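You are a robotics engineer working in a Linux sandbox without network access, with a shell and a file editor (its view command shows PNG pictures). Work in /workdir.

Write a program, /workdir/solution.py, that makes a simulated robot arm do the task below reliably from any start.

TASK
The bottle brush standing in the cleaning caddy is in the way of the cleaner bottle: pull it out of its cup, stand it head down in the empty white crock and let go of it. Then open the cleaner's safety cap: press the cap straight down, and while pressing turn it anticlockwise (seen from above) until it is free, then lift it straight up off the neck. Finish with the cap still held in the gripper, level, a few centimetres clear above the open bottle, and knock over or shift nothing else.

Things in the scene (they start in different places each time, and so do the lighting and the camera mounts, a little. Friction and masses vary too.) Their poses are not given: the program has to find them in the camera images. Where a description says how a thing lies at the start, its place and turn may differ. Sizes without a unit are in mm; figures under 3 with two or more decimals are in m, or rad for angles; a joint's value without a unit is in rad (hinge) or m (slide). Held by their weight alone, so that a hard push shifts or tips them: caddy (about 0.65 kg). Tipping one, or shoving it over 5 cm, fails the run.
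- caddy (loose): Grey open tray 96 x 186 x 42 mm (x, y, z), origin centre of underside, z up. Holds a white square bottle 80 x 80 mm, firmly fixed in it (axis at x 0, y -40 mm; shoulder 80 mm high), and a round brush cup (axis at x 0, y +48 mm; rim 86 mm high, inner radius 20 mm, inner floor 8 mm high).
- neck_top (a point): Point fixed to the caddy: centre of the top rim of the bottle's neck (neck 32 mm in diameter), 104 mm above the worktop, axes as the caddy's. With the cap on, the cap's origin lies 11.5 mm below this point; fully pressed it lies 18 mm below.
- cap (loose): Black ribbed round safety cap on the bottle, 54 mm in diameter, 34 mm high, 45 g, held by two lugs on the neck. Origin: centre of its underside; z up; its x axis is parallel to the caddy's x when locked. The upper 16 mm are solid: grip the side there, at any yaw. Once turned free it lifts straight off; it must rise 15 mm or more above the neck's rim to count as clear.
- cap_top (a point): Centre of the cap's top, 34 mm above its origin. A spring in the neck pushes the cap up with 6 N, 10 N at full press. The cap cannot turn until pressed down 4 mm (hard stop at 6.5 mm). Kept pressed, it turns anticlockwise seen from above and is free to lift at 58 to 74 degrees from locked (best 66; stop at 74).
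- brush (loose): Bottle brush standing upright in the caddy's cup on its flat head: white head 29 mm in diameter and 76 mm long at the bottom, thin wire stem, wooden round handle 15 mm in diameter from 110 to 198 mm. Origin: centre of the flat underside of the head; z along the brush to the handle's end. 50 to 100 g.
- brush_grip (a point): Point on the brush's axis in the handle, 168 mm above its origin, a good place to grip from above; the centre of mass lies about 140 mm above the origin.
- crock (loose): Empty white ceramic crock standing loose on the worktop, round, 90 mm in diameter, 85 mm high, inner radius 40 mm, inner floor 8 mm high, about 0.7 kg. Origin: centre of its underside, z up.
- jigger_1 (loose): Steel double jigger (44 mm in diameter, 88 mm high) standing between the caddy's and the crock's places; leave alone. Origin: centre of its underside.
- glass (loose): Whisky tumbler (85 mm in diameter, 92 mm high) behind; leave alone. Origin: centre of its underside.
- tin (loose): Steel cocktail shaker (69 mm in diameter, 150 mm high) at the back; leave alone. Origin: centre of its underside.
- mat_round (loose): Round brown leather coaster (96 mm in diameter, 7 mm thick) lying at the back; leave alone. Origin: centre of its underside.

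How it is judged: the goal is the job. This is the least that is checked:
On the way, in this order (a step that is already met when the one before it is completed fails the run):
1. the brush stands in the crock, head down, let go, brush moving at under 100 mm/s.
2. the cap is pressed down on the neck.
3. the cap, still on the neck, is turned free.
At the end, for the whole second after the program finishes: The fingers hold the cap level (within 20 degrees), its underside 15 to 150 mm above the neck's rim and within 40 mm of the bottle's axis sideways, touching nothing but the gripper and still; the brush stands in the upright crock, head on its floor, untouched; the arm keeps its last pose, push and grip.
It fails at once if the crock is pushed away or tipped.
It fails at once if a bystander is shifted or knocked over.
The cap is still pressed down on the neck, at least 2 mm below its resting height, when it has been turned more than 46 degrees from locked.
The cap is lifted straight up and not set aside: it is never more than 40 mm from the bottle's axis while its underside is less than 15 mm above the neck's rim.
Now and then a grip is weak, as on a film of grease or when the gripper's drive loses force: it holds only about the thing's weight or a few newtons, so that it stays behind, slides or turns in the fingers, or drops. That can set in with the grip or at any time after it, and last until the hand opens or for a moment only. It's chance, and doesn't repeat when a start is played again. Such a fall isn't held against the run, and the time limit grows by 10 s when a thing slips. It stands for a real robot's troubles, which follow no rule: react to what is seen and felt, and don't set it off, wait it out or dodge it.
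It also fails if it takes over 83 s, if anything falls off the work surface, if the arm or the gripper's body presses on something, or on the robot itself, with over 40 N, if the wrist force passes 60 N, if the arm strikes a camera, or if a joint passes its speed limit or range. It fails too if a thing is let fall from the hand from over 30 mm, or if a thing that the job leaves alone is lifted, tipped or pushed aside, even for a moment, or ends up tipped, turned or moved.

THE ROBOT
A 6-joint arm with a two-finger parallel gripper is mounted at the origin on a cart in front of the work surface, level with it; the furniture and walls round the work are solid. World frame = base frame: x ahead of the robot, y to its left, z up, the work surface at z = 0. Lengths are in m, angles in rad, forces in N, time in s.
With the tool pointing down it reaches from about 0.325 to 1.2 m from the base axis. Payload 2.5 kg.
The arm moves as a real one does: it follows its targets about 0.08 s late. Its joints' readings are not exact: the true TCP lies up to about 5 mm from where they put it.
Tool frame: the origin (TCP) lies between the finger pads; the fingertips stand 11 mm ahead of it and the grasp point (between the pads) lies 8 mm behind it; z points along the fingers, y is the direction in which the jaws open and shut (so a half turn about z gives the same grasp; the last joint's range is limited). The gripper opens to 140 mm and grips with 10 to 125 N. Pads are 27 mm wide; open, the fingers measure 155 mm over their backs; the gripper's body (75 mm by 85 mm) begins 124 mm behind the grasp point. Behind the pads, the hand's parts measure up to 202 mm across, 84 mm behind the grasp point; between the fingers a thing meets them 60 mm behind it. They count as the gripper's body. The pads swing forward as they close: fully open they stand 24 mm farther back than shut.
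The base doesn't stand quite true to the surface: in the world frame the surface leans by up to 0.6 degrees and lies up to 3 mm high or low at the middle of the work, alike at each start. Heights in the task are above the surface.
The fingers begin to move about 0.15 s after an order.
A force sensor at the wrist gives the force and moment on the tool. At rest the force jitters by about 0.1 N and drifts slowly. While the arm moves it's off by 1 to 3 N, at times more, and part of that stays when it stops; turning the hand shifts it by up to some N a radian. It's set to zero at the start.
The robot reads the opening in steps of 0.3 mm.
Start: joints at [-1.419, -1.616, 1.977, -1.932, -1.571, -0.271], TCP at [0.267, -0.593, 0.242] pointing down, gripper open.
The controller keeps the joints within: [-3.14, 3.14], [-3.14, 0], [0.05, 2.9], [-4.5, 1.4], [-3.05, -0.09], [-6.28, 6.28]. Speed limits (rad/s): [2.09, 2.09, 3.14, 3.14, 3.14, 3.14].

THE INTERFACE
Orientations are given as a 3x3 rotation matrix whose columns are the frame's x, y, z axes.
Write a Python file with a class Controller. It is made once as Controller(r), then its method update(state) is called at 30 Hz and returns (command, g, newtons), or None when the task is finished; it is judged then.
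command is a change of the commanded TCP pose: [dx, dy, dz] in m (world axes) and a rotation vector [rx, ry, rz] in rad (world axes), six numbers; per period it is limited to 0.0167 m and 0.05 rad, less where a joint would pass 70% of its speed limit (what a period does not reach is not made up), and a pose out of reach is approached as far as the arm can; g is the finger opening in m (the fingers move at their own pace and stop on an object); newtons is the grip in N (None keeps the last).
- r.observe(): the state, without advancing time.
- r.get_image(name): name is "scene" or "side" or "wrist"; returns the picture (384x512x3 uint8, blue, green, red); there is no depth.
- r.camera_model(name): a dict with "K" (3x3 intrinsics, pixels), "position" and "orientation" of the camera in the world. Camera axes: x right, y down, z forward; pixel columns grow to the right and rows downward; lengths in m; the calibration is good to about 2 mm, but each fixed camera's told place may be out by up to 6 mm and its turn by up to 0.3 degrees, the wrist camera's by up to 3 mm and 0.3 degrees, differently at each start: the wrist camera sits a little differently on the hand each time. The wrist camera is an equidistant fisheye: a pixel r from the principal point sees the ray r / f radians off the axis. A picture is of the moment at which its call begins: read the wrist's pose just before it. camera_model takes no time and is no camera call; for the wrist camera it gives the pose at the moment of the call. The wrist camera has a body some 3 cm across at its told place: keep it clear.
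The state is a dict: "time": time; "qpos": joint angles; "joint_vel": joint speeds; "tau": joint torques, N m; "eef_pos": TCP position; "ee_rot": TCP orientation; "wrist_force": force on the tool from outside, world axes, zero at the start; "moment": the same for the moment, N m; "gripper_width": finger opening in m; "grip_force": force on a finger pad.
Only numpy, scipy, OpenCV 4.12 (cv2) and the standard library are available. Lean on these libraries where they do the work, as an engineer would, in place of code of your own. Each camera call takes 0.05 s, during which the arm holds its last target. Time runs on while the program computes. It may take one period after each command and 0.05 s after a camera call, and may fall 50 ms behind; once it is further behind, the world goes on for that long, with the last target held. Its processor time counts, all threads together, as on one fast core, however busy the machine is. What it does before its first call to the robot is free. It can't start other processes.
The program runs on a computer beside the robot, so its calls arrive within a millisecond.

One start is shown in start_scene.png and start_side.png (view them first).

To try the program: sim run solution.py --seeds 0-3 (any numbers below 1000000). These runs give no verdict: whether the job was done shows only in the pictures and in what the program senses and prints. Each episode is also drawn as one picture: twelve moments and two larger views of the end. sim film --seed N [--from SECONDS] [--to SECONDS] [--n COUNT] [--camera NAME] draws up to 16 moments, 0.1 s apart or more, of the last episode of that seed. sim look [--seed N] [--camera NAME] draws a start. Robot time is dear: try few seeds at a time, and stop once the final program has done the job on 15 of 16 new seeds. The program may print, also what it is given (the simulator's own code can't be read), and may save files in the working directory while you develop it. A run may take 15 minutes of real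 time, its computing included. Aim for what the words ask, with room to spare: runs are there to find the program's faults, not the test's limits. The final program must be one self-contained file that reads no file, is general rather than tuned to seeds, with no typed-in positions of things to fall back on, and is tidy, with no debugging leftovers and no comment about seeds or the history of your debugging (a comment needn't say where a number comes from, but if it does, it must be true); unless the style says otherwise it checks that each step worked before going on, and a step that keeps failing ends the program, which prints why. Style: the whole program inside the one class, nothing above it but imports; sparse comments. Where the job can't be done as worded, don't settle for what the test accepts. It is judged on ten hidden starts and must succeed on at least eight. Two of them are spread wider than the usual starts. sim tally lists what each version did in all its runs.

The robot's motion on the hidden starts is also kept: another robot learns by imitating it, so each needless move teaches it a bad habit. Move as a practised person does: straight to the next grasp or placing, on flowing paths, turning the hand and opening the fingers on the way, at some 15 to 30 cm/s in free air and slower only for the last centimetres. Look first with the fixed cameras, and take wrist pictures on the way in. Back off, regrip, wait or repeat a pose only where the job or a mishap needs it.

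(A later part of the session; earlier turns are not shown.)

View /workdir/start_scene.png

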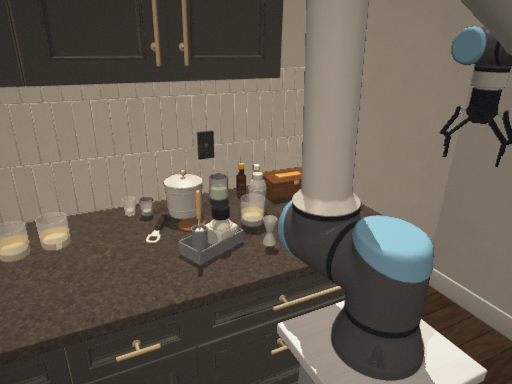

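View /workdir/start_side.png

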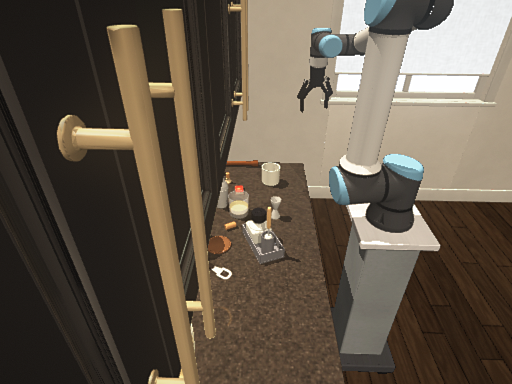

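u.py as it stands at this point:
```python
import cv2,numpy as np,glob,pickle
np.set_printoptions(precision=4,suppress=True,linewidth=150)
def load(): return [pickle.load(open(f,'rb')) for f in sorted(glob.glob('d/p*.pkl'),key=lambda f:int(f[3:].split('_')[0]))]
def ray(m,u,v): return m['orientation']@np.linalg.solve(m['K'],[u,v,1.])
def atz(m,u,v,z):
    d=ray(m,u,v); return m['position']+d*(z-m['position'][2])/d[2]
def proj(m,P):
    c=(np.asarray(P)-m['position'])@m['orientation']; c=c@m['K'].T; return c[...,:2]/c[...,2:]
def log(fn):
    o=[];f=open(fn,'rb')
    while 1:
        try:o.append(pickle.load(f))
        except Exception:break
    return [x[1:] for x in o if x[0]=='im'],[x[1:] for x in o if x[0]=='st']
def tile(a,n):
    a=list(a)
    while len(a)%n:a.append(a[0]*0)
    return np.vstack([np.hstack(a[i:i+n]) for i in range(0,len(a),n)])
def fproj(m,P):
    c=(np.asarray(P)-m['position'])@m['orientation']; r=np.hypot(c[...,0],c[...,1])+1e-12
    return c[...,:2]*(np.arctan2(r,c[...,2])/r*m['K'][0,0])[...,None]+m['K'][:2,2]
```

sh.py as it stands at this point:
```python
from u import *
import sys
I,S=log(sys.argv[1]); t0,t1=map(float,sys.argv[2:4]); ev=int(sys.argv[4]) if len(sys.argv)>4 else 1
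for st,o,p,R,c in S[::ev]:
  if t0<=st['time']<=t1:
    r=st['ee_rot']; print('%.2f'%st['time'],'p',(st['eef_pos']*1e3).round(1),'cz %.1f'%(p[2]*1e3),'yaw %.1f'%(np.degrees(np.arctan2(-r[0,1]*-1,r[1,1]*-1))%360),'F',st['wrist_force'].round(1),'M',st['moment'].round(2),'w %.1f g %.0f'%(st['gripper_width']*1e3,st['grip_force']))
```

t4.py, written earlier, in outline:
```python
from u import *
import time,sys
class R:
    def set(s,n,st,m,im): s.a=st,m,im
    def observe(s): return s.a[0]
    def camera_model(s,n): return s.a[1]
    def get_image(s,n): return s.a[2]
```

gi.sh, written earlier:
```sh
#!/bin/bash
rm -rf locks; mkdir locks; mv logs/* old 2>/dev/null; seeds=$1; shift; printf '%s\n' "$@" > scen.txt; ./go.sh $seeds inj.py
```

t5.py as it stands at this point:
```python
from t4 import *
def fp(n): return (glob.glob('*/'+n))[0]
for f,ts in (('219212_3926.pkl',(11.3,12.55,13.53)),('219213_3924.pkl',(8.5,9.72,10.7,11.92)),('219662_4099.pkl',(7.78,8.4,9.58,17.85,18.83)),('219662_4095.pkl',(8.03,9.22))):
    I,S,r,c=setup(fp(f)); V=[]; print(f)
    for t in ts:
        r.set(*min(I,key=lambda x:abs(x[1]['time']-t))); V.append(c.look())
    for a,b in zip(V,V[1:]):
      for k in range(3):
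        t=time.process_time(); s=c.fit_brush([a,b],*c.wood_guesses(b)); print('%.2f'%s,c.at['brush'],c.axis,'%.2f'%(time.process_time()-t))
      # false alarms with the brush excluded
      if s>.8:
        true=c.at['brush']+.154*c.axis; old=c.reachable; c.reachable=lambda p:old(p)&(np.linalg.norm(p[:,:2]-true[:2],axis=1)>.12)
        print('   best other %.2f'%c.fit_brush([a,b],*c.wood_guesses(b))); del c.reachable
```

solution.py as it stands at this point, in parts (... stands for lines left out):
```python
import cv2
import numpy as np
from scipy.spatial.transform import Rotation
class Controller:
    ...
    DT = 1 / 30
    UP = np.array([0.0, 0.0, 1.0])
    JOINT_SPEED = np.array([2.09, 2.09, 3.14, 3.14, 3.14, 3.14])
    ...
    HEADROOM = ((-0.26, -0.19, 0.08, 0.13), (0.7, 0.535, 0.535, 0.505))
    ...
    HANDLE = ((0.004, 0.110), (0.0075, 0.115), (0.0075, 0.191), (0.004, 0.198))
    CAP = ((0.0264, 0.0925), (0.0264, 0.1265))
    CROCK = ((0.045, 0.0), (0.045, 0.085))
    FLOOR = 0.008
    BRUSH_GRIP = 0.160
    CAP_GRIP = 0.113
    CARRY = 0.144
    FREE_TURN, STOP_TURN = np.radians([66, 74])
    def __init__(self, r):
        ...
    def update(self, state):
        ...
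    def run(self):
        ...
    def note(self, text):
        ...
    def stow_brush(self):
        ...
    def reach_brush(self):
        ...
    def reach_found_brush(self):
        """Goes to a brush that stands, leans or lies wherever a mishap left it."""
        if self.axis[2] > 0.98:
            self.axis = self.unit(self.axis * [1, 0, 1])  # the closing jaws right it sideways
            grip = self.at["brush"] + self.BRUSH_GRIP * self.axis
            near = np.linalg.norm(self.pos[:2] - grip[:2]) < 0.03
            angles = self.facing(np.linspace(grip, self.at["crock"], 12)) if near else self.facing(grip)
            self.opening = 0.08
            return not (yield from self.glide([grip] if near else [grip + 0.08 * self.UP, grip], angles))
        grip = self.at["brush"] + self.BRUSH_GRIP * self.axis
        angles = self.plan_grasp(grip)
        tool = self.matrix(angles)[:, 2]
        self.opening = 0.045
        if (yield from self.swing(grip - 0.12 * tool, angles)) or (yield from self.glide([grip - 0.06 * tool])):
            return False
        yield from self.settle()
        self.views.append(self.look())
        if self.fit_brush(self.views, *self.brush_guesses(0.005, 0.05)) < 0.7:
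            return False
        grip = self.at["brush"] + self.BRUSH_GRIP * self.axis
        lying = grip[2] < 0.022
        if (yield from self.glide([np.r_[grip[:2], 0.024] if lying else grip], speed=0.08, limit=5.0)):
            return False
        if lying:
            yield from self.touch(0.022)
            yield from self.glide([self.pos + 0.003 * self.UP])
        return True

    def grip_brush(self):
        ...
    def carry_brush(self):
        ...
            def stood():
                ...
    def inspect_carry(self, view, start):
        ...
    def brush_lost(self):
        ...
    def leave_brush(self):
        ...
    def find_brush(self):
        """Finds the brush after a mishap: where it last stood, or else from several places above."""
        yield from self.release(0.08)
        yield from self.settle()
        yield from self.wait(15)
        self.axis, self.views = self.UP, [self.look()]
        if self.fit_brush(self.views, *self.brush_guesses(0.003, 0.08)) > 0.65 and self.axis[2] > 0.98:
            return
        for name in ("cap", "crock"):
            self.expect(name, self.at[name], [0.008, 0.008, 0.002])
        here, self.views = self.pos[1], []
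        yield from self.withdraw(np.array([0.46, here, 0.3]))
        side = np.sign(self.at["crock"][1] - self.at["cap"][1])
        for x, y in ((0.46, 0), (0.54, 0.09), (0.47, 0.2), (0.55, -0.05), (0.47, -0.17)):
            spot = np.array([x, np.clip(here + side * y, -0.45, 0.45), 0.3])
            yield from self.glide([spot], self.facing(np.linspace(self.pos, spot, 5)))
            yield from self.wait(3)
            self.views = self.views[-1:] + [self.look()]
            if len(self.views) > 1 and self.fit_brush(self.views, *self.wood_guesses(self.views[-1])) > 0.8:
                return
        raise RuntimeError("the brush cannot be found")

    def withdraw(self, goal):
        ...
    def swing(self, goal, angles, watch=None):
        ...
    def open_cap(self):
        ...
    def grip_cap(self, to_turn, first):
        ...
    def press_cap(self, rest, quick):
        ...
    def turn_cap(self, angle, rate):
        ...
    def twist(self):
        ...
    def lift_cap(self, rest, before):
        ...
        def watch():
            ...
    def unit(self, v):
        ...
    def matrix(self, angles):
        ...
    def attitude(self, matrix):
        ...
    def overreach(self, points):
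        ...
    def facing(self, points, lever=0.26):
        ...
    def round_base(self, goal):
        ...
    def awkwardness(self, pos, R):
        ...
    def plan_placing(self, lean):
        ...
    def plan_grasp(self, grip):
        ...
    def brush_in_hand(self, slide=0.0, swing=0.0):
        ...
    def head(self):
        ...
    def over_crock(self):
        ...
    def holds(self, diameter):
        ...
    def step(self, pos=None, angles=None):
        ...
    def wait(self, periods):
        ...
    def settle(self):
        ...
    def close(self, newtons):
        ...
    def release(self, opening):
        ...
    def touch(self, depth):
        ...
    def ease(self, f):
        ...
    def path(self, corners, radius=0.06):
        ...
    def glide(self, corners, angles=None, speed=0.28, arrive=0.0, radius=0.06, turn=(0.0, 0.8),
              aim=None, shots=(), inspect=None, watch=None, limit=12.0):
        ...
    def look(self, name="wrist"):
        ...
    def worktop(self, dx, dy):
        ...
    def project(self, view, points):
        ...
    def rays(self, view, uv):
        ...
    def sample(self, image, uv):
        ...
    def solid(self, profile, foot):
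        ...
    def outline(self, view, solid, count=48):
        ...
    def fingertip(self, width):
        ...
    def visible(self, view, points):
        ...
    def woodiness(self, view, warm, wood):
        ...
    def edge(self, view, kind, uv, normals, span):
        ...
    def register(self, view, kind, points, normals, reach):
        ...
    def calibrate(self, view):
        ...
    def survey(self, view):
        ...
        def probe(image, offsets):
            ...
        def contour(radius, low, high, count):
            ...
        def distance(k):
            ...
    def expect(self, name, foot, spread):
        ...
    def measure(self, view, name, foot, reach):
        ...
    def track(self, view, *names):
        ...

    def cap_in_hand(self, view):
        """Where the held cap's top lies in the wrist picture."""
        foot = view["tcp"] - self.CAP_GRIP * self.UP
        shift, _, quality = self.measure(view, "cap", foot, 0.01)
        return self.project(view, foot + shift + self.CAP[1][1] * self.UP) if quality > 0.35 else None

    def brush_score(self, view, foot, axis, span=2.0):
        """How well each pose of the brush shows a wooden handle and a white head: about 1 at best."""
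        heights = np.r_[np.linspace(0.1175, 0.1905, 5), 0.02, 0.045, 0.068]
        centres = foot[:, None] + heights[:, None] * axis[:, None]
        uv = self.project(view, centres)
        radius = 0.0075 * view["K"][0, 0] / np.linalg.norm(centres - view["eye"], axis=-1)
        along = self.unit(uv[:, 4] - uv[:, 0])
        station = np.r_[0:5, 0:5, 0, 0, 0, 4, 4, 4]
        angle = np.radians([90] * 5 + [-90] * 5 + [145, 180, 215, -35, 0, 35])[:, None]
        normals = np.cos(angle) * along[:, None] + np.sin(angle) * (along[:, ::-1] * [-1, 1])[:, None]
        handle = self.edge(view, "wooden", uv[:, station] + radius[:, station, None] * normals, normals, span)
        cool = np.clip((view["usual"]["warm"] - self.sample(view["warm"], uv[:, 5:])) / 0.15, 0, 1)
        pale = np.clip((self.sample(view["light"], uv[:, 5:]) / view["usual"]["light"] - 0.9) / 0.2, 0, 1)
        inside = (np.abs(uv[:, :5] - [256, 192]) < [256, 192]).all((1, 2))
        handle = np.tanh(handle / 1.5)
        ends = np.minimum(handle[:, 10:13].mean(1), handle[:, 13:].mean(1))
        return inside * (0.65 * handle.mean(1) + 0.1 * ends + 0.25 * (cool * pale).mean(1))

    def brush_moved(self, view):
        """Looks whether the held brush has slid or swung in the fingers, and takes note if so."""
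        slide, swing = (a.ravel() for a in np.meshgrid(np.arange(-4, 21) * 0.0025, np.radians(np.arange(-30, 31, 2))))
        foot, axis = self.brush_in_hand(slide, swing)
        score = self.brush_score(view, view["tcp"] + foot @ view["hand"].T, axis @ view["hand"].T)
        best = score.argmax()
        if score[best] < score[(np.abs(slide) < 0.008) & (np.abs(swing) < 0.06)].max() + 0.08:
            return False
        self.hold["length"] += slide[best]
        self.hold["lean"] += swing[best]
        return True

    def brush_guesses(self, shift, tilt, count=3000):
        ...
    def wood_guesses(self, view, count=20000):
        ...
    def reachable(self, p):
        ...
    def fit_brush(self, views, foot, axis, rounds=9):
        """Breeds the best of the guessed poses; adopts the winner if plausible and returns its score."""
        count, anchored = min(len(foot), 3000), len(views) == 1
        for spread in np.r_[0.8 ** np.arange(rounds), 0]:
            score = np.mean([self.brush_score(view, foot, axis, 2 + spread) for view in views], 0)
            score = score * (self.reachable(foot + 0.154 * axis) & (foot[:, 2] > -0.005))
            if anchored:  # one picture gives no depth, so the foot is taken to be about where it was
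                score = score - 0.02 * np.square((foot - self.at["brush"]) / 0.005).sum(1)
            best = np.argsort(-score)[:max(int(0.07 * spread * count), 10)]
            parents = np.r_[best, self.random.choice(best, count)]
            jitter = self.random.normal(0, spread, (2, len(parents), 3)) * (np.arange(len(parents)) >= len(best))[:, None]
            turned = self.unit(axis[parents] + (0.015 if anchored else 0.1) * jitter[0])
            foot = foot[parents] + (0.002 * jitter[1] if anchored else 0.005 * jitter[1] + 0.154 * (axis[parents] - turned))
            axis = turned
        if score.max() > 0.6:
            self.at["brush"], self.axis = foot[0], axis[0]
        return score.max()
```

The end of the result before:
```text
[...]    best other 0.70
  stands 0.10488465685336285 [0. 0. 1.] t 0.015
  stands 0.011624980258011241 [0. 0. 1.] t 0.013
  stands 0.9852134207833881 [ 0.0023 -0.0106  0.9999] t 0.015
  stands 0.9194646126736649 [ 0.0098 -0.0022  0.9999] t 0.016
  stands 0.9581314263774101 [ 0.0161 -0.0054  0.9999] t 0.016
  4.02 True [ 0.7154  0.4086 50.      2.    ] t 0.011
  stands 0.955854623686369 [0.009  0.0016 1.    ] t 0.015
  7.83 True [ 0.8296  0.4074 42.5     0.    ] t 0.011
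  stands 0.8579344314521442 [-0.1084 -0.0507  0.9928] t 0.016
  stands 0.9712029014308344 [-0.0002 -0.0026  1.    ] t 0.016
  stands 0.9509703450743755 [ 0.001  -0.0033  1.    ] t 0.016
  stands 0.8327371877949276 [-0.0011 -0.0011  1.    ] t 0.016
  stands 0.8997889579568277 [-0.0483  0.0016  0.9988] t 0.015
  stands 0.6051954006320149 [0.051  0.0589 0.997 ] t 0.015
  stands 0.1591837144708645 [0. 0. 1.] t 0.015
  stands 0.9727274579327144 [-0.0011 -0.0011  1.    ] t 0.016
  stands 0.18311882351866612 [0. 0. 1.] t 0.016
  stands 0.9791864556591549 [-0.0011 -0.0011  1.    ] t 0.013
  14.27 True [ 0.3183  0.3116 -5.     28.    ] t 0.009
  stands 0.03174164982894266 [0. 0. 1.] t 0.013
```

```bash
cd /workdir; python3 - <<'E'
s=open('solution.py').read()
def cut(a,b,new):
    global s
    i=s.index(a); j=s.index(b,i) if b else len(s); s=s[:i]+new+s[j:]
cut("    def brush_score(","    def brush_moved",'''    def brush_score(self, view, foot, axis, span=2.0):
        """How well each pose of the brush shows a wooden handle and a white head: about 1 at best."""
        heights = np.r_[np.linspace(0.1175, 0.1905, 5), 0.015, 0.04, 0.062]
        centres = foot[:, None] + heights[:, None] * axis[:, None]
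        uv = self.project(view, centres)
        scale = view["K"][0, 0] / np.linalg.norm(centres - view["eye"], axis=-1)
        along = self.unit(uv[:, 4] - uv[:, 0])

        def outline(kind, radius, stations, degrees):
            angle = np.radians(degrees)[:, None]
            normals = np.cos(angle) * along[:, None] + np.sin(angle) * (along[:, ::-1] * [-1, 1])[:, None]
            points = uv[:, stations] + radius * scale[:, stations, None] * normals
            return np.tanh(self.edge(view, kind, points, normals, span).clip(0) / 1.5)

        handle = outline("wooden", 0.0075, np.r_[0:5, 0:5, 0, 0, 0, 4, 4, 4],
                         [90] * 5 + [-90] * 5 + [145, 180, 215, -35, 0, 35])
        ends = np.minimum(handle[:, 10:13].mean(1), handle[:, 13:].mean(1))
        head = outline("pale", 0.0145, np.r_[5:8, 5:8], [90] * 3 + [-90] * 3).reshape(-1, 2, 3).min(1).mean(1)
        cool = np.clip((view["usual"]["warm"] - self.sample(view["warm"], uv[:, 5:])) / 0.15, 0, 1)
        pale = np.clip((self.sample(view["light"], uv[:, 5:]) / view["usual"]["light"] - 0.9) / 0.2, 0, 1)
        inside = (np.abs(uv[:, :5] - [256, 192]) < [256, 192]).all((1, 2))
        return inside * (0.62 * handle.mean(1) + 0.1 * ends + 0.2 * (cool * pale).mean(1) + 0.15 * head)

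''')
s=s.replace("& (foot[:, 2] > -0.005))","& (foot[:, 2] > -0.005) & (foot[:, 2] < 0.11))")
open('solution.py','w').write(s)
E
sed -i "s/'   best other %.2f'%c.fit_brush(\[a,b\],\*c.wood_guesses(b)))/'   best other %.2f'%c.fit_brush([a,b],*c.wood_guesses(b)),c.at['brush'],c.axis)/" t5.py
OPENBLAS_NUM_THREADS=1 python3 t5.py; OPENBLAS_NUM_THREADS=1 python3 t4.py | grep -E "True|stands|pkl"
```

```text
219212_3926.pkl
1.00 [ 0.4569 -0.1369 -0.0036] [-0.0946 -0.125   0.9876] 0.72
1.00 [ 0.4573 -0.1375 -0.0037] [-0.0978 -0.119   0.9881] 0.68
1.00 [ 0.4557 -0.1344  0.019 ] [-0.1111 -0.1269  0.9857] 0.68
   best other 0.70 [ 0.6002 -0.5938  0.0302] [-0.2679  0.9633  0.0179]
1.00 [ 0.4568 -0.1381  0.0128] [-0.1083 -0.0677  0.9918] 0.69
1.00 [ 0.456  -0.1388  0.0133] [-0.1036 -0.0624  0.9927] 0.70
1.00 [ 0.4564 -0.1388  0.0125] [-0.1055 -0.0628  0.9924] 0.71
   best other 0.63 [ 0.4247 -0.5137  0.0729] [ 0.8792  0.4578 -0.1319]
219213_3924.pkl
0.95 [0.527  0.1893 0.0161] [0.0026 0.0035 1.    ] 0.68
0.95 [0.5286 0.1901 0.0169] [-0.0092 -0.0002  1.    ] 0.68
0.95 [0.5264 0.1894 0.0164] [0.0038 0.0028 1.    ] 0.68
   best other 0.66 [ 0.7262 -0.159   0.0281] [-0.3956  0.2751  0.8763]
0.96 [0.5383 0.2021 0.0089] [-0.0766 -0.089   0.9931] 0.67
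0.96 [0.5273 0.1906 0.014 ] [0.0092 0.0025 1.    ] 0.68
0.96 [0.5378 0.2016 0.0091] [-0.0727 -0.0846  0.9938] 0.69
   best other 0.81 [0.5539 0.0493 0.1093] [ 0.6728  0.2523 -0.6955]
0.99 [0.5307 0.1931 0.0094] [-0.0175 -0.0147  0.9997] 0.68
0.99 [0.5309 0.1936 0.0103] [-0.0208 -0.02    0.9996] 0.69
0.99 [0.5311 0.1934 0.0091] [-0.0196 -0.0171  0.9997] 0.69
   best other 0.83 [0.5584 0.0585 0.1098] [ 0.6993  0.1498 -0.6989]
219662_4099.pkl
0.94 [ 0.2956 -0.0323  0.0407] [ 0.8016 -0.5929 -0.0769] 0.69
0.94 [ 0.2971 -0.0315  0.0572] [ 0.7915 -0.5935 -0.1461] 0.75
0.94 [ 0.2966 -0.0312  0.0527] [ 0.7941 -0.5956 -0.1211] 0.70
   best other 0.78 [ 0.761  -0.2829  0.0686] [-0.6094  0.396   0.6869]
0.99 [ 0.2953 -0.0352  0.0061] [ 0.8067 -0.5845  0.0874] 0.83
0.99 [ 0.2951 -0.0357  0.0049] [ 0.8078 -0.5818  0.0948] 1.02
0.99 [ 0.295  -0.0359  0.0038] [ 0.8087 -0.5798  0.099 ] 1.05
   best other 0.63 [ 0.7303 -0.4934  0.0226] [-0.9042  0.4264  0.0235]
0.80 [ 0.2974 -0.0302  0.0152] [ 0.7868 -0.6153 -0.0494] 1.04
0.81 [ 0.2965 -0.0319  0.0162] [ 0.7944 -0.6055 -0.0484] 1.06
0.80 [ 0.2977 -0.0319  0.0173] [ 0.7877 -0.6138 -0.0528] 1.04
   best other 0.67 [0.7886 0.2094 0.0181] [-0.7152 -0.6978 -0.0398]
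0.67 [ 0.5855  0.0385 -0.0038] [-0.043  -0.6886  0.7239] 1.00
0.67 [0.7928 0.1926 0.0146] [-0.8019 -0.5934  0.0695] 0.86
0.66 [0.7892 0.1824 0.0213] [-0.8024 -0.5909  0.0834] 0.91
219662_4095.pkl
0.99 [0.5304 0.0905 0.0211] [-0.1723 -0.9049  0.3891] 0.82
0.99 [0.5307 0.0908 0.0207] [-0.1711 -0.907   0.3849] 0.97
0.98 [0.5308 0.0904 0.0193] [-0.1714 -0.9049  0.3897] 0.99
   best other 0.65 [ 0.5556 -0.0167  0.0676] [ 0.6731  0.6247 -0.3959]
old/217430_1687.pkl [ 2.2279 -1.4969 -1.2015]
  stands 0.12790882858114827 [0. 0. 1.] t 0.014
old/217431_1686.pkl [ 1.2914  1.139  -0.2698]
  stands 0.010793248805742029 [0. 0. 1.] t 0.013
old/219045_3814.pkl [ 1.5728 -0.9225  0.5364]
  stands 0.9243646049633755 [-0.0019 -0.0069  1.    ] t 0.012
old/219045_3815.pkl [ 1.2522  0.5885 -1.32  ]
  stands 0.8470265059181643 [0.026  0.0083 0.9996] t 0.014
old/219045_3816.pkl [-1.1961 -1.8749 -0.2085]
  stands 0.8796608386470024 [ 0.0161 -0.0054  0.9999] t 0.014
old/219212_3926.pkl [-0.4556 -1.0429 -2.6952]
  4.02 True [ 0.7822  0.3566 50.      2.    ] t 0.011
  stands 1.0049252481569717 [ 0.0085 -0.0117  0.9999] t 0.019
  7.83 True [ 0.852   0.3516 42.5     0.    ] t 0.014
  stands 0.858460643122615 [-0.0574 -0.0639  0.9963] t 0.022
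old/219212_3928.pkl [ 0.3136 -1.8178  1.4719]
  stands 0.8919440422732722 [-0.0002 -0.0026  1.    ] t 0.017
old/219213_3922.pkl [-0.0578 -0.9021  0.5116]
  stands 0.8725610905234417 [ 0.001  -0.0033  1.    ] t 0.017
old/219213_3924.pkl [-2.2043 -1.6023 -1.8879]
  stands 0.8966695885059223 [-0.0124  0.002   0.9999] t 0.014
  stands 0.8636516806172774 [-0.0506 -0.0056  0.9987] t 0.013
logs/219662_4095.pkl [ 0.3937 -0.3174 -0.0539]
  stands 0.562704482855332 [0. 0. 1.] t 0.016
  stands 0.15758358804429218 [0. 0. 1.] t 0.016
logs/219662_4097.pkl [ 0.8144  0.0138 -0.1699]
  stands 0.8936016363422908 [-0.0011 -0.0011  1.    ] t 0.011
logs/219662_4099.pkl [-0.1232 -2.2728 -0.1235]
  stands 0.16799285534218553 [0. 0. 1.] t 0.011
logs/219662_4101.pkl [ 1.7348  1.0431 -2.0822]
  stands 0.8997920555393734 [-0.0011 -0.0011  1.    ] t 0.016
  14.27 True [ 0.2857  0.2007 -7.5    24.    ] t 0.009
  stands 0.03443873783124946 [0. 0. 1.] t 0.012
```

```bash
cd /workdir; python3 - <<'E'
s=open('solution.py').read()
def rep(a,b):
    global s
    assert s.count(a)==1,(a,s.count(a)); s=s.replace(a,b)
rep("& (foot[:, 2] < 0.11))","& (axis[:, 2] > -0.4))")
rep("self.views[-1])) > 0.8:","self.views[-1])) > 0.82:")
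rep("lying = grip[2] < 0.022","lying = grip[2] < 0.03")
rep("[np.r_[grip[:2], 0.024] if lying else grip]","[grip + lying * 0.013 * self.UP]")
open('solution.py','w').write(s)
E
./gi.sh 9 "carry 1.3 10"; mkdir -p keep; cp logs/* keep; ./gi.sh 12-15 "carry 0.0 7" "carry 1.1 1" "carry 1.55 10" "lift 0.62 5"
```

```text
seed 9: ran (42.96 s, 0.69 s of it while the program computed)
  peaks (forces smoothed over 0.04 s; joint_speed as a share of its limit): {'wrist_N': 27.79, 'joint_speed': 0.49}
  printed:
    SCEN carry 1.3 10
    LOG /workdir/logs/220076_4260.pkl
    {'brush': [0.494, 0.318, 0.008], 'cap': [0.462, 0.23, 0.0], 'crock': [0.494, -0.178, 0.0]}
       6.18 INJECT
    6.8 s: the brush slipped out of the fingers
       7.78 fit(1) 0.17 [0.493  0.2996 0.0087] [0. 0. 1.]
       9.62 fit(2) 0.99 [ 0.2956 -0.0348  0.0065] [ 0.805  -0.5882  0.0779]
       grasp [ 0.4244 -0.1289  0.0189] [179.   5. -36.]
       15.35 fit(3) 0.91 [ 0.2965 -0.0352  0.0027] [ 0.8036 -0.5893  0.0837]
       17.68 touch after 19.2 mm lean 5.0
       19.25 fit(1) -0.00 [ 0.2965 -0.0352  0.0027] [0. 0. 1.]
       25.65 fit(2) 0.89 [ 0.2968 -0.0356  0.0014] [ 0.7965 -0.5827  0.1615]
       grasp [ 0.4242 -0.1288  0.0273] [179.   5. -36.]
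       31.48 fit(3) 0.83 [ 0.2975 -0.0339 -0.0048] [ 0.7932 -0.5903  0.1495]
       33.91 touch after 22.0 mm lean 5.0
    Stopped: the wrist camera does not find the crock where the side camera saw it
seed 9 drawn, picture: /workdir/pics/film_28_9.png
1 run
seed 12: ran (16.8 s)
  peaks (forces smoothed over 0.04 s; joint_speed as a share of its limit): {'wrist_N': 18.02, 'joint_speed': 0.57}
  printed:
    SCEN lift 0.62 5
    LOG /workdir/logs/220213_4290.pkl
    {'brush': [0.534, -0.074, 0.008], 'cap': [0.538, -0.162, 0.0], 'crock': [0.514, 0.15, 0.0]}
       6.82 touch after 9.2 mm lean 2.3
       7.28 fit(1) 0.84 [0.5141 0.1522 0.0143] [-0.037   0.0008  0.9993]
       inhand [236.0293 227.3101]
       10.57 press 6.1 mm, F 9.2 True
       11.90 turn 66.0 None
       12.53 INJECT
       inhand None
    13.0 s: the cap was not lifted clear: lost
       inhand [236.0326 227.8694]
       inhand [235.961  227.7256]
seed 13: ran (47.73 s, 1.19 s of it while the program computed)
  peaks (forces smoothed over 0.04 s; joint_speed as a share of its limit): {'wrist_N': 47.55, 'joint_speed': 0.52}
  printed:
    SCEN carry 1.55 10
    LOG /workdir/logs/220213_4292.pkl
    {'brush': [0.41, -0.322, 0.008], 'cap': [0.458, -0.394, 0.0], 'crock': [0.494, 0.174, 0.0]}
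       4.75 INJECT
    5.3 s: the brush slipped out of the fingers
       6.35 fit(1) 0.09 [ 0.4101 -0.3165  0.0073] [0. 0. 1.]
       8.20 fit(2) 1.05 [0.5462 0.0119 0.0281] [-0.5687  0.8199 -0.0665]
       grasp [0.4552 0.1431 0.0175] [ 181.   15. -235.]
       12.62 fit(3) 1.03 [0.5456 0.0118 0.0301] [-0.5638  0.8182 -0.1124]
       13.98 touch after 3.2 mm lean 14.9
    14.4 s: the fingers missed the brush
       15.42 fit(1) -0.00 [0.5456 0.0118 0.0301] [0. 0. 1.]
       20.38 fit(2) 0.89 [0.538  0.011  0.0056] [-0.5422  0.8255  0.1569]
       grasp [0.4513 0.143  0.0307] [178. -25. -56.]
       26.48 fit(1) -0.00 [0.538  0.011  0.0056] [0. 0. 1.]
       32.41 fit(2) 0.89 [0.5368 0.0096 0.0421] [-0.5326  0.8396 -0.1072]
       grasp [0.4516 0.1439 0.025 ] [ 181.   15. -238.]
       37.44 fit(1) -0.00 [0.5368 0.0096 0.0421] [0. 0. 1.]
       42.08 fit(2) 0.90 [0.537  0.008  0.0404] [-0.5267  0.8417 -0.1188]
       grasp [0.4528 0.1427 0.0214] [ 181.   15. -238.]
    Stopped: the brush could not be stood in the crock
seed 14: ran (15.92 s)
  peaks (forces smoothed over 0.04 s; joint_speed as a share of its limit): {'wrist_N': 18.99, 'joint_speed': 0.5}
  printed:
    SCEN carry 1.1 1
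    LOG /workdir/logs/220213_4294.pkl
    {'brush': [0.418, 0.31, 0.008], 'cap': [0.45, 0.23, 0.0], 'crock': [0.546, -0.122, 0.0]}
       5.92 INJECT
       8.28 touch after 1.7 mm lean 2.4
       8.75 fit(1) 0.86 [ 0.5374 -0.1292  0.0102] [-0.0157  0.0074  0.9999]
       inhand [237.7191 228.9541]
       12.17 press 6.2 mm, F 9.2 True
       13.50 turn 66.0 None
       inhand [237.5513 229.0935]
seed 15: ran (17.68 s)
  peaks (forces smoothed over 0.04 s; joint_speed as a share of its limit): {'wrist_N': 18.72, 'joint_speed': 0.57}
  printed:
    SCEN carry 0.0 7
    LOG /workdir/logs/220213_4293.pkl
    {'brush': [0.466, -0.146, 0.008], 'cap': [0.422, -0.218, 0.0], 'crock': [0.438, 0.07, 0.0]}
       3.50 INJECT
       hold {'point': array([-0., -0.,  0.]), 'length': np.float64(0.21000000000000002), 'lean': np.float64(0.0)}
    3.9 s: the brush slid in the fingers
       4.95 touch after 5.2 mm lean 0.0
       5.98 fit(1) 0.83 [ 0.4696 -0.1528  0.0069] [ 0.0008 -0.1012  0.9949]
       10.28 touch after 9.2 mm lean 0.0
       10.75 fit(1) 0.63 [0.4409 0.0644 0.0116] [-0.0149 -0.0002  0.9999]
       inhand [233.4077 227.4488]
       13.93 press 6.1 mm, F 9.0 True
       15.27 turn 66.0 None
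       inhand [233.5804 227.2553]
seed 12 drawn, picture: /workdir/pics/film_32_12.png
seed 13 drawn, picture: /workdir/pics/film_32_13.png
seed 14 drawn, picture: /workdir/pics/film_32_14.png
seed 15 drawn, picture: /workdir/pics/film_32_15.png
4 run
```

```bash
cd /workdir; python3 -c "
from u import *
o=[]
for f,a,b in (('keep/220076_4260.pkl',15,20),('keep/220076_4260.pkl',31,50),('logs/220213_4292.pkl',8,21),('logs/220213_4293.pkl',10,11)):
  I,S=log(f)
  for x in I:
   if a<x[1]['time']<b:
    im=x[3].copy(); cv2.putText(im,'%.2f'%x[1]['time'],(5,20),0,.7,(0,255,0),2); o.append(im)
cv2.imwrite('d/m.png',tile(o[:16],4))"; python3 sh.py keep/220076_4260.pkl 16.2 18.6 2; echo;  python3 sh.py logs/220213_4292.pkl 13.3 14.6 2
```

View /workdir/d/m.png

```text
16.22 p [ 425.3 -129.6   33.1] cz 29.3 yaw 323.8 F [-0.2  1.1 -0.8] M [-0.11 -0.18 -0.  ] w 45.2 g 0
16.28 p [ 425.1 -129.5   30.5] cz 28.6 yaw 323.8 F [-0.   1.4 -0.7] M [-0.12 -0.18 -0.01] w 45.2 g 0
16.35 p [ 425.  -129.4   29.1] cz 27.6 yaw 323.8 F [-0.1  1.3 -0.4] M [-0.12 -0.17  0.  ] w 45.2 g 0
16.42 p [ 425.  -129.5   28.2] cz 26.6 yaw 323.8 F [-0.   1.6  0. ] M [-0.13 -0.18  0.  ] w 45.2 g 0
16.48 p [ 425.1 -129.5   27.2] cz 25.6 yaw 323.8 F [-0.1  1.4 -0.1] M [-0.12 -0.17 -0.  ] w 45.2 g 0
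16.55 p [ 425.1 -129.5   26.2] cz 24.6 yaw 323.8 F [ 0.1  1.  -0.2] M [-0.12 -0.18 -0.01] w 45.2 g 0
16.62 p [ 425.1 -129.5   25.2] cz 23.6 yaw 323.8 F [ 0.   1.4 -0.3] M [-0.13 -0.18 -0.  ] w 45.2 g 0
16.68 p [ 425.1 -129.5   24.2] cz 22.6 yaw 323.8 F [-0.   1.4 -0.4] M [-0.13 -0.18 -0.  ] w 45.2 g 0
16.75 p [ 425.1 -129.5   23.2] cz 21.6 yaw 323.8 F [-0.2  1.3 -0.4] M [-0.12 -0.18 -0.  ] w 45.2 g 0
16.82 p [ 425.1 -129.5   22.2] cz 20.6 yaw 323.8 F [-0.   1.2 -0.3] M [-0.12 -0.18 -0.01] w 45.2 g 0
16.88 p [ 425.1 -129.5   21.2] cz 19.6 yaw 323.8 F [ 0.1  1.1 -0.2] M [-0.12 -0.18 -0.01] w 45.2 g 0
16.95 p [ 425.1 -129.5   20.2] cz 18.6 yaw 323.8 F [-0.2  1.3 -0.4] M [-0.12 -0.18 -0.  ] w 45.2 g 0
17.02 p [ 425.1 -129.5   19.2] cz 17.6 yaw 323.8 F [-0.1  1.2 -0.3] M [-0.13 -0.18 -0.  ] w 45.2 g 0
17.08 p [ 425.1 -129.5   18.2] cz 16.6 yaw 323.8 F [ 0.1  1.1 -0.2] M [-0.12 -0.18  0.  ] w 45.2 g 0
17.15 p [ 425.1 -129.5   17.2] cz 15.6 yaw 323.8 F [ 0.1  1.2 -0.3] M [-0.12 -0.18 -0.01] w 45.2 g 0
17.22 p [ 425.1 -129.5   16.2] cz 14.6 yaw 323.8 F [-0.1  1.2 -0.2] M [-0.12 -0.18 -0.  ] w 45.2 g 0
17.28 p [ 425.1 -129.5   15.2] cz 13.6 yaw 323.8 F [ 0.   1.  -0.4] M [-0.13 -0.18 -0.01] w 45.2 g 0
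17.35 p [ 425.1 -129.5   14.2] cz 12.6 yaw 323.8 F [-0.2  0.8 -0.4] M [-0.12 -0.18 -0.  ] w 45.2 g 0
17.42 p [ 425.1 -129.5   13.2] cz 11.6 yaw 323.8 F [ 0.2  0.8 -0.1] M [-0.11 -0.18 -0.01] w 45.2 g 0
17.48 p [ 425.1 -129.5   12.2] cz 10.6 yaw 323.8 F [-0.1  1.3  0.1] M [-0.12 -0.18 -0.01] w 45.2 g 0
17.55 p [ 425.1 -129.5   11.2] cz 9.6 yaw 323.8 F [0.1 1.  0.1] M [-0.12 -0.17 -0.01] w 45.2 g 0
17.62 p [ 425.1 -129.5   10.2] cz 8.6 yaw 323.8 F [-0.1  1.2  0.2] M [-0.09 -0.17 -0.01] w 45.2 g 0
17.68 p [ 425.3 -129.6    9.5] cz 11.2 yaw 323.8 F [-10.7   9.7  34.2] M [3.98 3.76 0.31] w 45.2 g 18
17.75 p [ 425.2 -129.5   10.3] cz 10.3 yaw 323.8 F [-0.7  1.2 -0.2] M [-0.07  0.02  0.01] w 45.2 g 0
17.82 p [ 425.3 -129.6   11.3] cz 10.3 yaw 323.8 F [0.2 1.1 0.8] M [-0.13 -0.22  0.  ] w 45.2 g 0
17.88 p [ 425.3 -129.6   10.6] cz 10.3 yaw 323.8 F [-0.   1.3 -0.4] M [-0.12 -0.18 -0.01] w 45.2 g 0
17.95 p [ 425.2 -129.5   10.4] cz 10.3 yaw 323.8 F [0.3 1.8 0.7] M [ 0.15 -0.33 -0.02] w 42.8 g 1
18.02 p [ 426.1 -129.3   10.7] cz 10.3 yaw 323.8 F [ 8.2 16.1 19.4] M [ 5.6  -2.85 -0.28] w 27.0 g 10
18.08 p [ 426.5 -129.5   11.1] cz 10.3 yaw 323.8 F [ 4.7 13.4 19.9] M [ 4.71 -1.49 -0.22] w 13.5 g 26
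18.15 p [ 426.5 -129.5   11.1] cz 13.0 yaw 323.8 F [ 6.1 12.8 17.2] M [ 4.31 -2.21 -0.23] w 13.5 g 25
18.22 p [ 425.8 -129.6   11.8] cz 11.3 yaw 323.8 F [-1.5  1.4 -0.6] M [-0.14  0.03  0.01] w 13.5 g 22
18.28 p [ 426.2 -129.6   11.8] cz 11.3 yaw 323.8 F [ 0.4  1.4 -0.9] M [-0.14 -0.26 -0.01] w 13.5 g 22
18.35 p [ 426.4 -129.6   11.5] cz 11.3 yaw 323.8 F [-1.3  1.3  2.2] M [-0.02  0.27  0.01] w 13.5 g 24
18.42 p [ 426.4 -129.6   11.4] cz 11.3 yaw 323.8 F [ 0.2  1.1 -0.2] M [-0.15 -0.18 -0.  ] w 23.3 g 0
18.48 p [ 426.4 -129.5   11.4] cz 11.3 yaw 323.8 F [ 0.   1.3 -0.2] M [-0.12 -0.18 -0.  ] w 39.8 g 0
18.55 p [ 426.4 -129.5   11.4] cz 11.3 yaw 323.8 F [-0.   1.3 -0.2] M [-0.12 -0.18 -0.01] w 56.6 g 0

13.35 p [452.2 148.3  45.4] cz 37.3 yaw 124.7 F [4.8 0.8 0.4] M [0.51 0.34 0.14] w 45.2 g 0
13.42 p [453.  146.9  40.3] cz 32.5 yaw 124.7 F [ 4.7  0.3 -0.4] M [0.51 0.35 0.14] w 45.2 g 0
13.48 p [453.8 145.5  35.3] cz 28.8 yaw 124.7 F [ 4.9  0.5 -0.2] M [0.51 0.34 0.14] w 45.2 g 0
13.55 p [454.4 144.3  31. ] cz 26.2 yaw 124.7 F [ 5.2  0.2 -0.2] M [0.51 0.34 0.14] w 45.2 g 0
13.62 p [454.8 143.4  27.7] cz 25.1 yaw 124.7 F [ 5.1  0.2 -0.9] M [0.51 0.34 0.14] w 45.2 g 0
13.68 p [455.2 142.8  25.7] cz 24.1 yaw 124.7 F [5.2 1.1 0.7] M [0.64 0.28 0.18] w 45.2 g 0
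13.75 p [455.3 142.7  24.7] cz 23.1 yaw 124.7 F [5.4 1.4 1. ] M [0.69 0.26 0.2 ] w 45.2 g 0
13.82 p [455.4 142.7  23.8] cz 22.1 yaw 124.7 F [5.2 1.  0.9] M [0.65 0.24 0.18] w 45.2 g 0
13.88 p [455.4 142.7  22.8] cz 21.1 yaw 124.7 F [5.2 1.2 0.9] M [0.64 0.24 0.18] w 45.2 g 0
13.95 p [455.5 142.7  21.9] cz 22.0 yaw 124.7 F [3.7 1.5 6.7] M [0.46 0.36 0.13] w 45.2 g 3
14.02 p [455.7 142.7  21.7] cz 24.3 yaw 124.7 F [2.1 1.2 9.1] M [0.19 0.92 0.  ] w 45.2 g 5
14.08 p [455.4 142.7  23. ] cz 22.3 yaw 124.7 F [4.5 0.9 0.7] M [0.66 0.37 0.16] w 45.2 g 0
14.15 p [455.7 142.8  22.9] cz 22.3 yaw 124.7 F [5.3 0.9 0.2] M [0.6  0.28 0.17] w 45.2 g 0
14.22 p [455.6 142.7  22.5] cz 22.3 yaw 124.7 F [5.3 1.  0.2] M [0.61 0.26 0.18] w 45.2 g 0
14.28 p [456.  142.9  22.6] cz 22.3 yaw 124.7 F [7.2 2.3 3. ] M [ 0.76 -0.51  0.33] w 35.0 g 2
14.35 p [456.1 142.7  22.7] cz 22.3 yaw 124.7 F [ 2.8  3.3 12.3] M [0.44 0.82 0.24] w 22.6 g 20
14.42 p [456.2 142.7  22.9] cz 22.3 yaw 124.7 F [ 1.7 -0.8 13.5] M [-0.99  1.09 -0.15] w 20.6 g 20
14.48 p [456.2 142.6  22.9] cz 22.3 yaw 124.7 F [ 3.4  0.2 10.9] M [-0.55  0.69  0.02] w 20.6 g 20
14.55 p [456.3 142.6  22.9] cz 22.3 yaw 124.7 F [ 3.5  0.3 10.8] M [-0.53  0.68  0.03] w 20.6 g 20
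```

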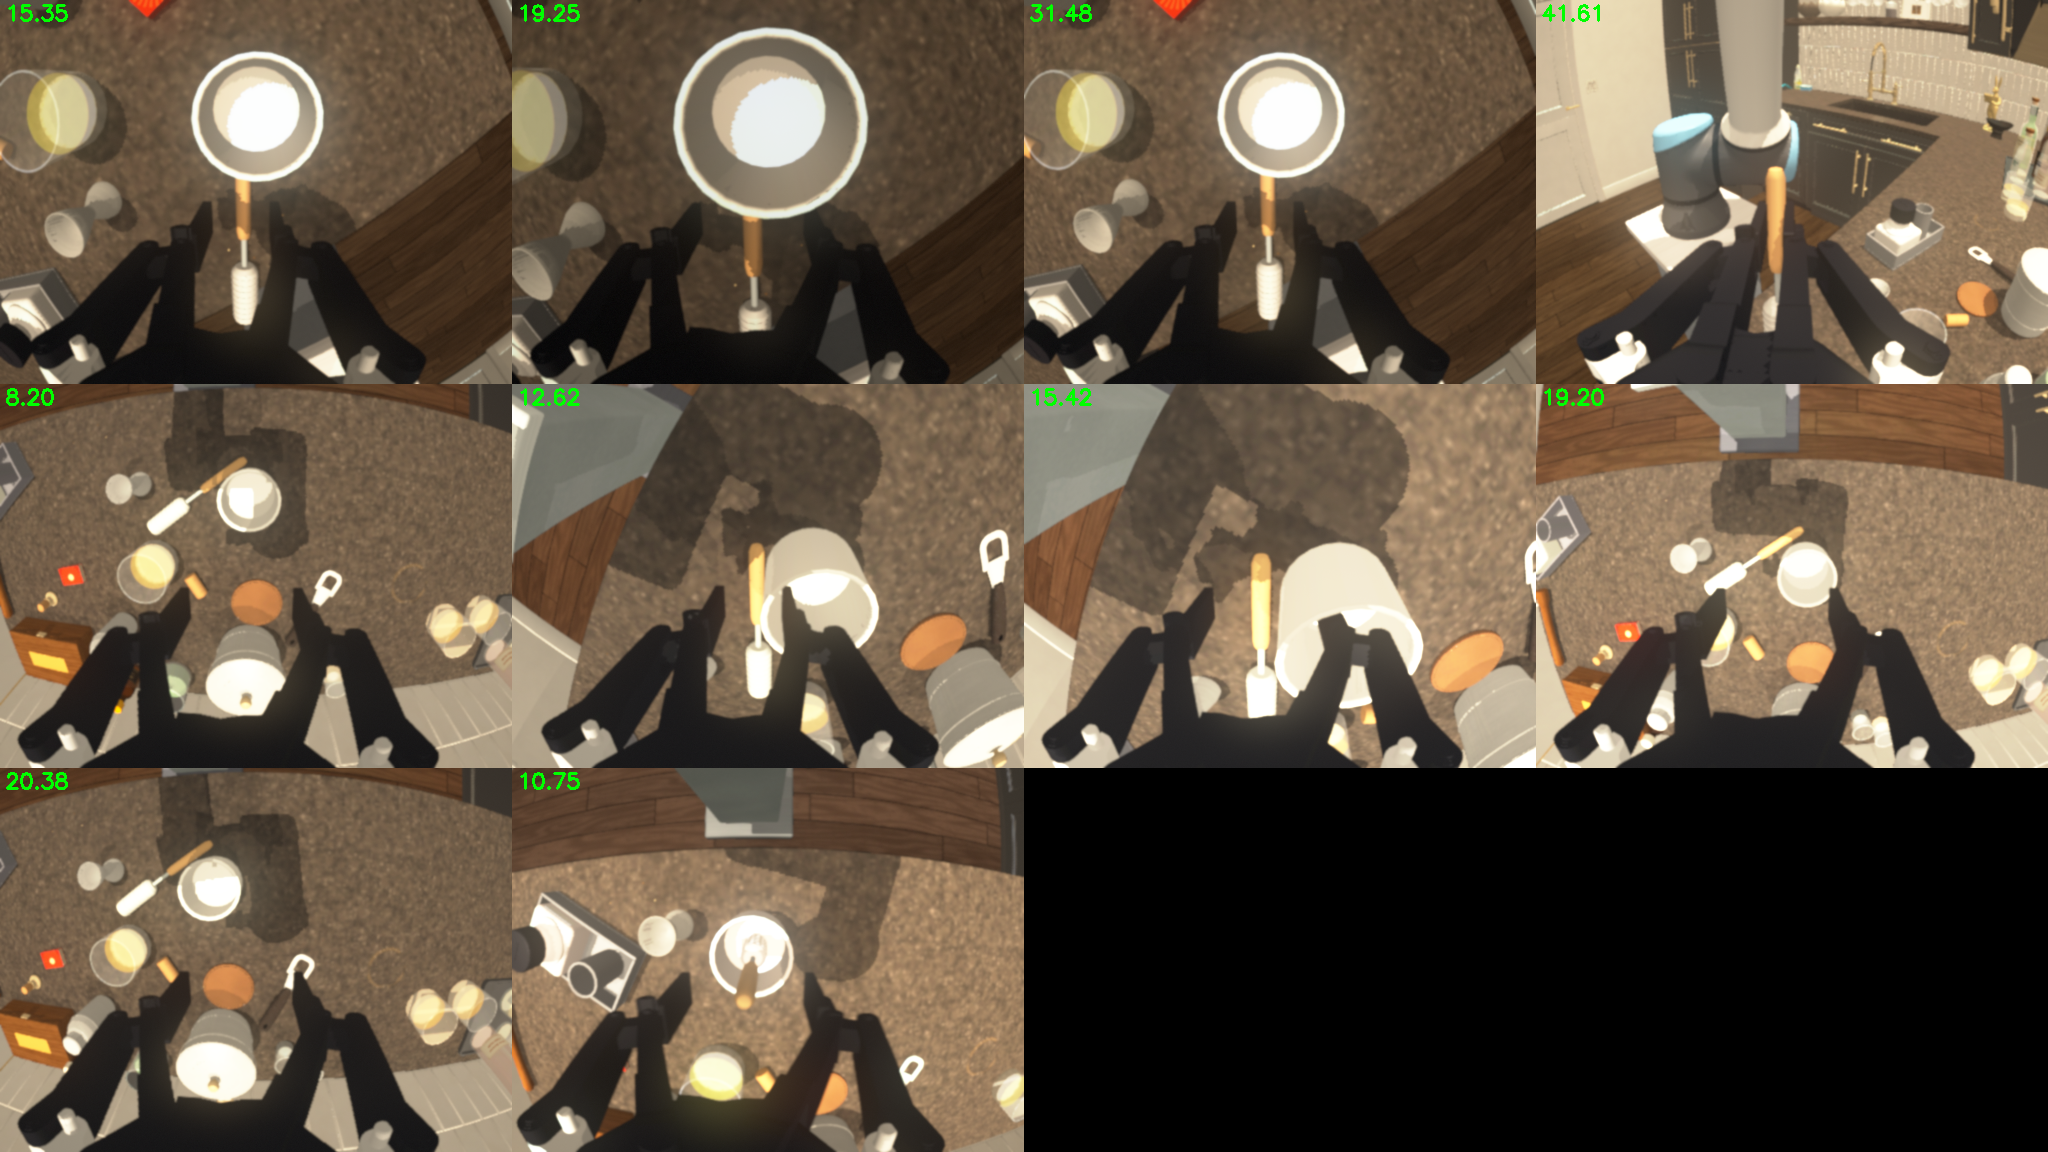

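```bash
cd /workdir; cat > t6.py <<'E'
from t4 import *
I,S,r,c=setup('logs/220213_4293.pkl')
x=min(I,key=lambda x:abs(x[1]['time']-10.75)); r.set(*x); v=c.look(); print(v['usual'],x[1]['eef_pos'])
for n,k in ((300,2),(300,2),(1000,4),(3000,9)):
    c.at['brush']=np.r_[x[1]['eef_pos'][:2],.009]; c.axis=c.UP; print(c.fit_brush([v],*c.brush_guesses(.004,.03,n),rounds=k),c.at['brush'],c.axis)
w=c.woodiness(v,v['warm'],v['wood'])
im=np.hstack([x[3][140:260,180:300],cv2.cvtColor((w*255).astype(np.uint8),8)[140:260,180:300]])
im=cv2.resize(im,None,fx=6,fy=6,interpolation=0)
for h in (.015,.062,.1175,.1905): cv2.circle(im,tuple(((c.project(v,c.at['brush']+h*c.axis)-[180,140])*6+3).astype(int)),3,(0,255,0),-1)
cv2.imwrite('d/m.png',im)
E
OPENBLAS_NUM_THREADS=1 python3 t6.py
```

View /workdir/d/m.png

```text
{'light': np.float32(1.9219431), 'warm': np.float32(0.44485837), 'wood': np.float32(0.3100813)} [0.4389 0.0643 0.1802]
0.6315284536732968 [0.4419 0.062  0.0082] [-0.0131  0.0115  0.9998]
0.6274381527955716 [0.4417 0.0649 0.0086] [-0.0169 -0.0048  0.9998]
0.6347828945909664 [0.4413 0.0632 0.009 ] [-0.0117  0.0051  0.9999]
0.642045730464946 [0.4412 0.0634 0.007 ] [-0.0069  0.0024  1.    ]
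```

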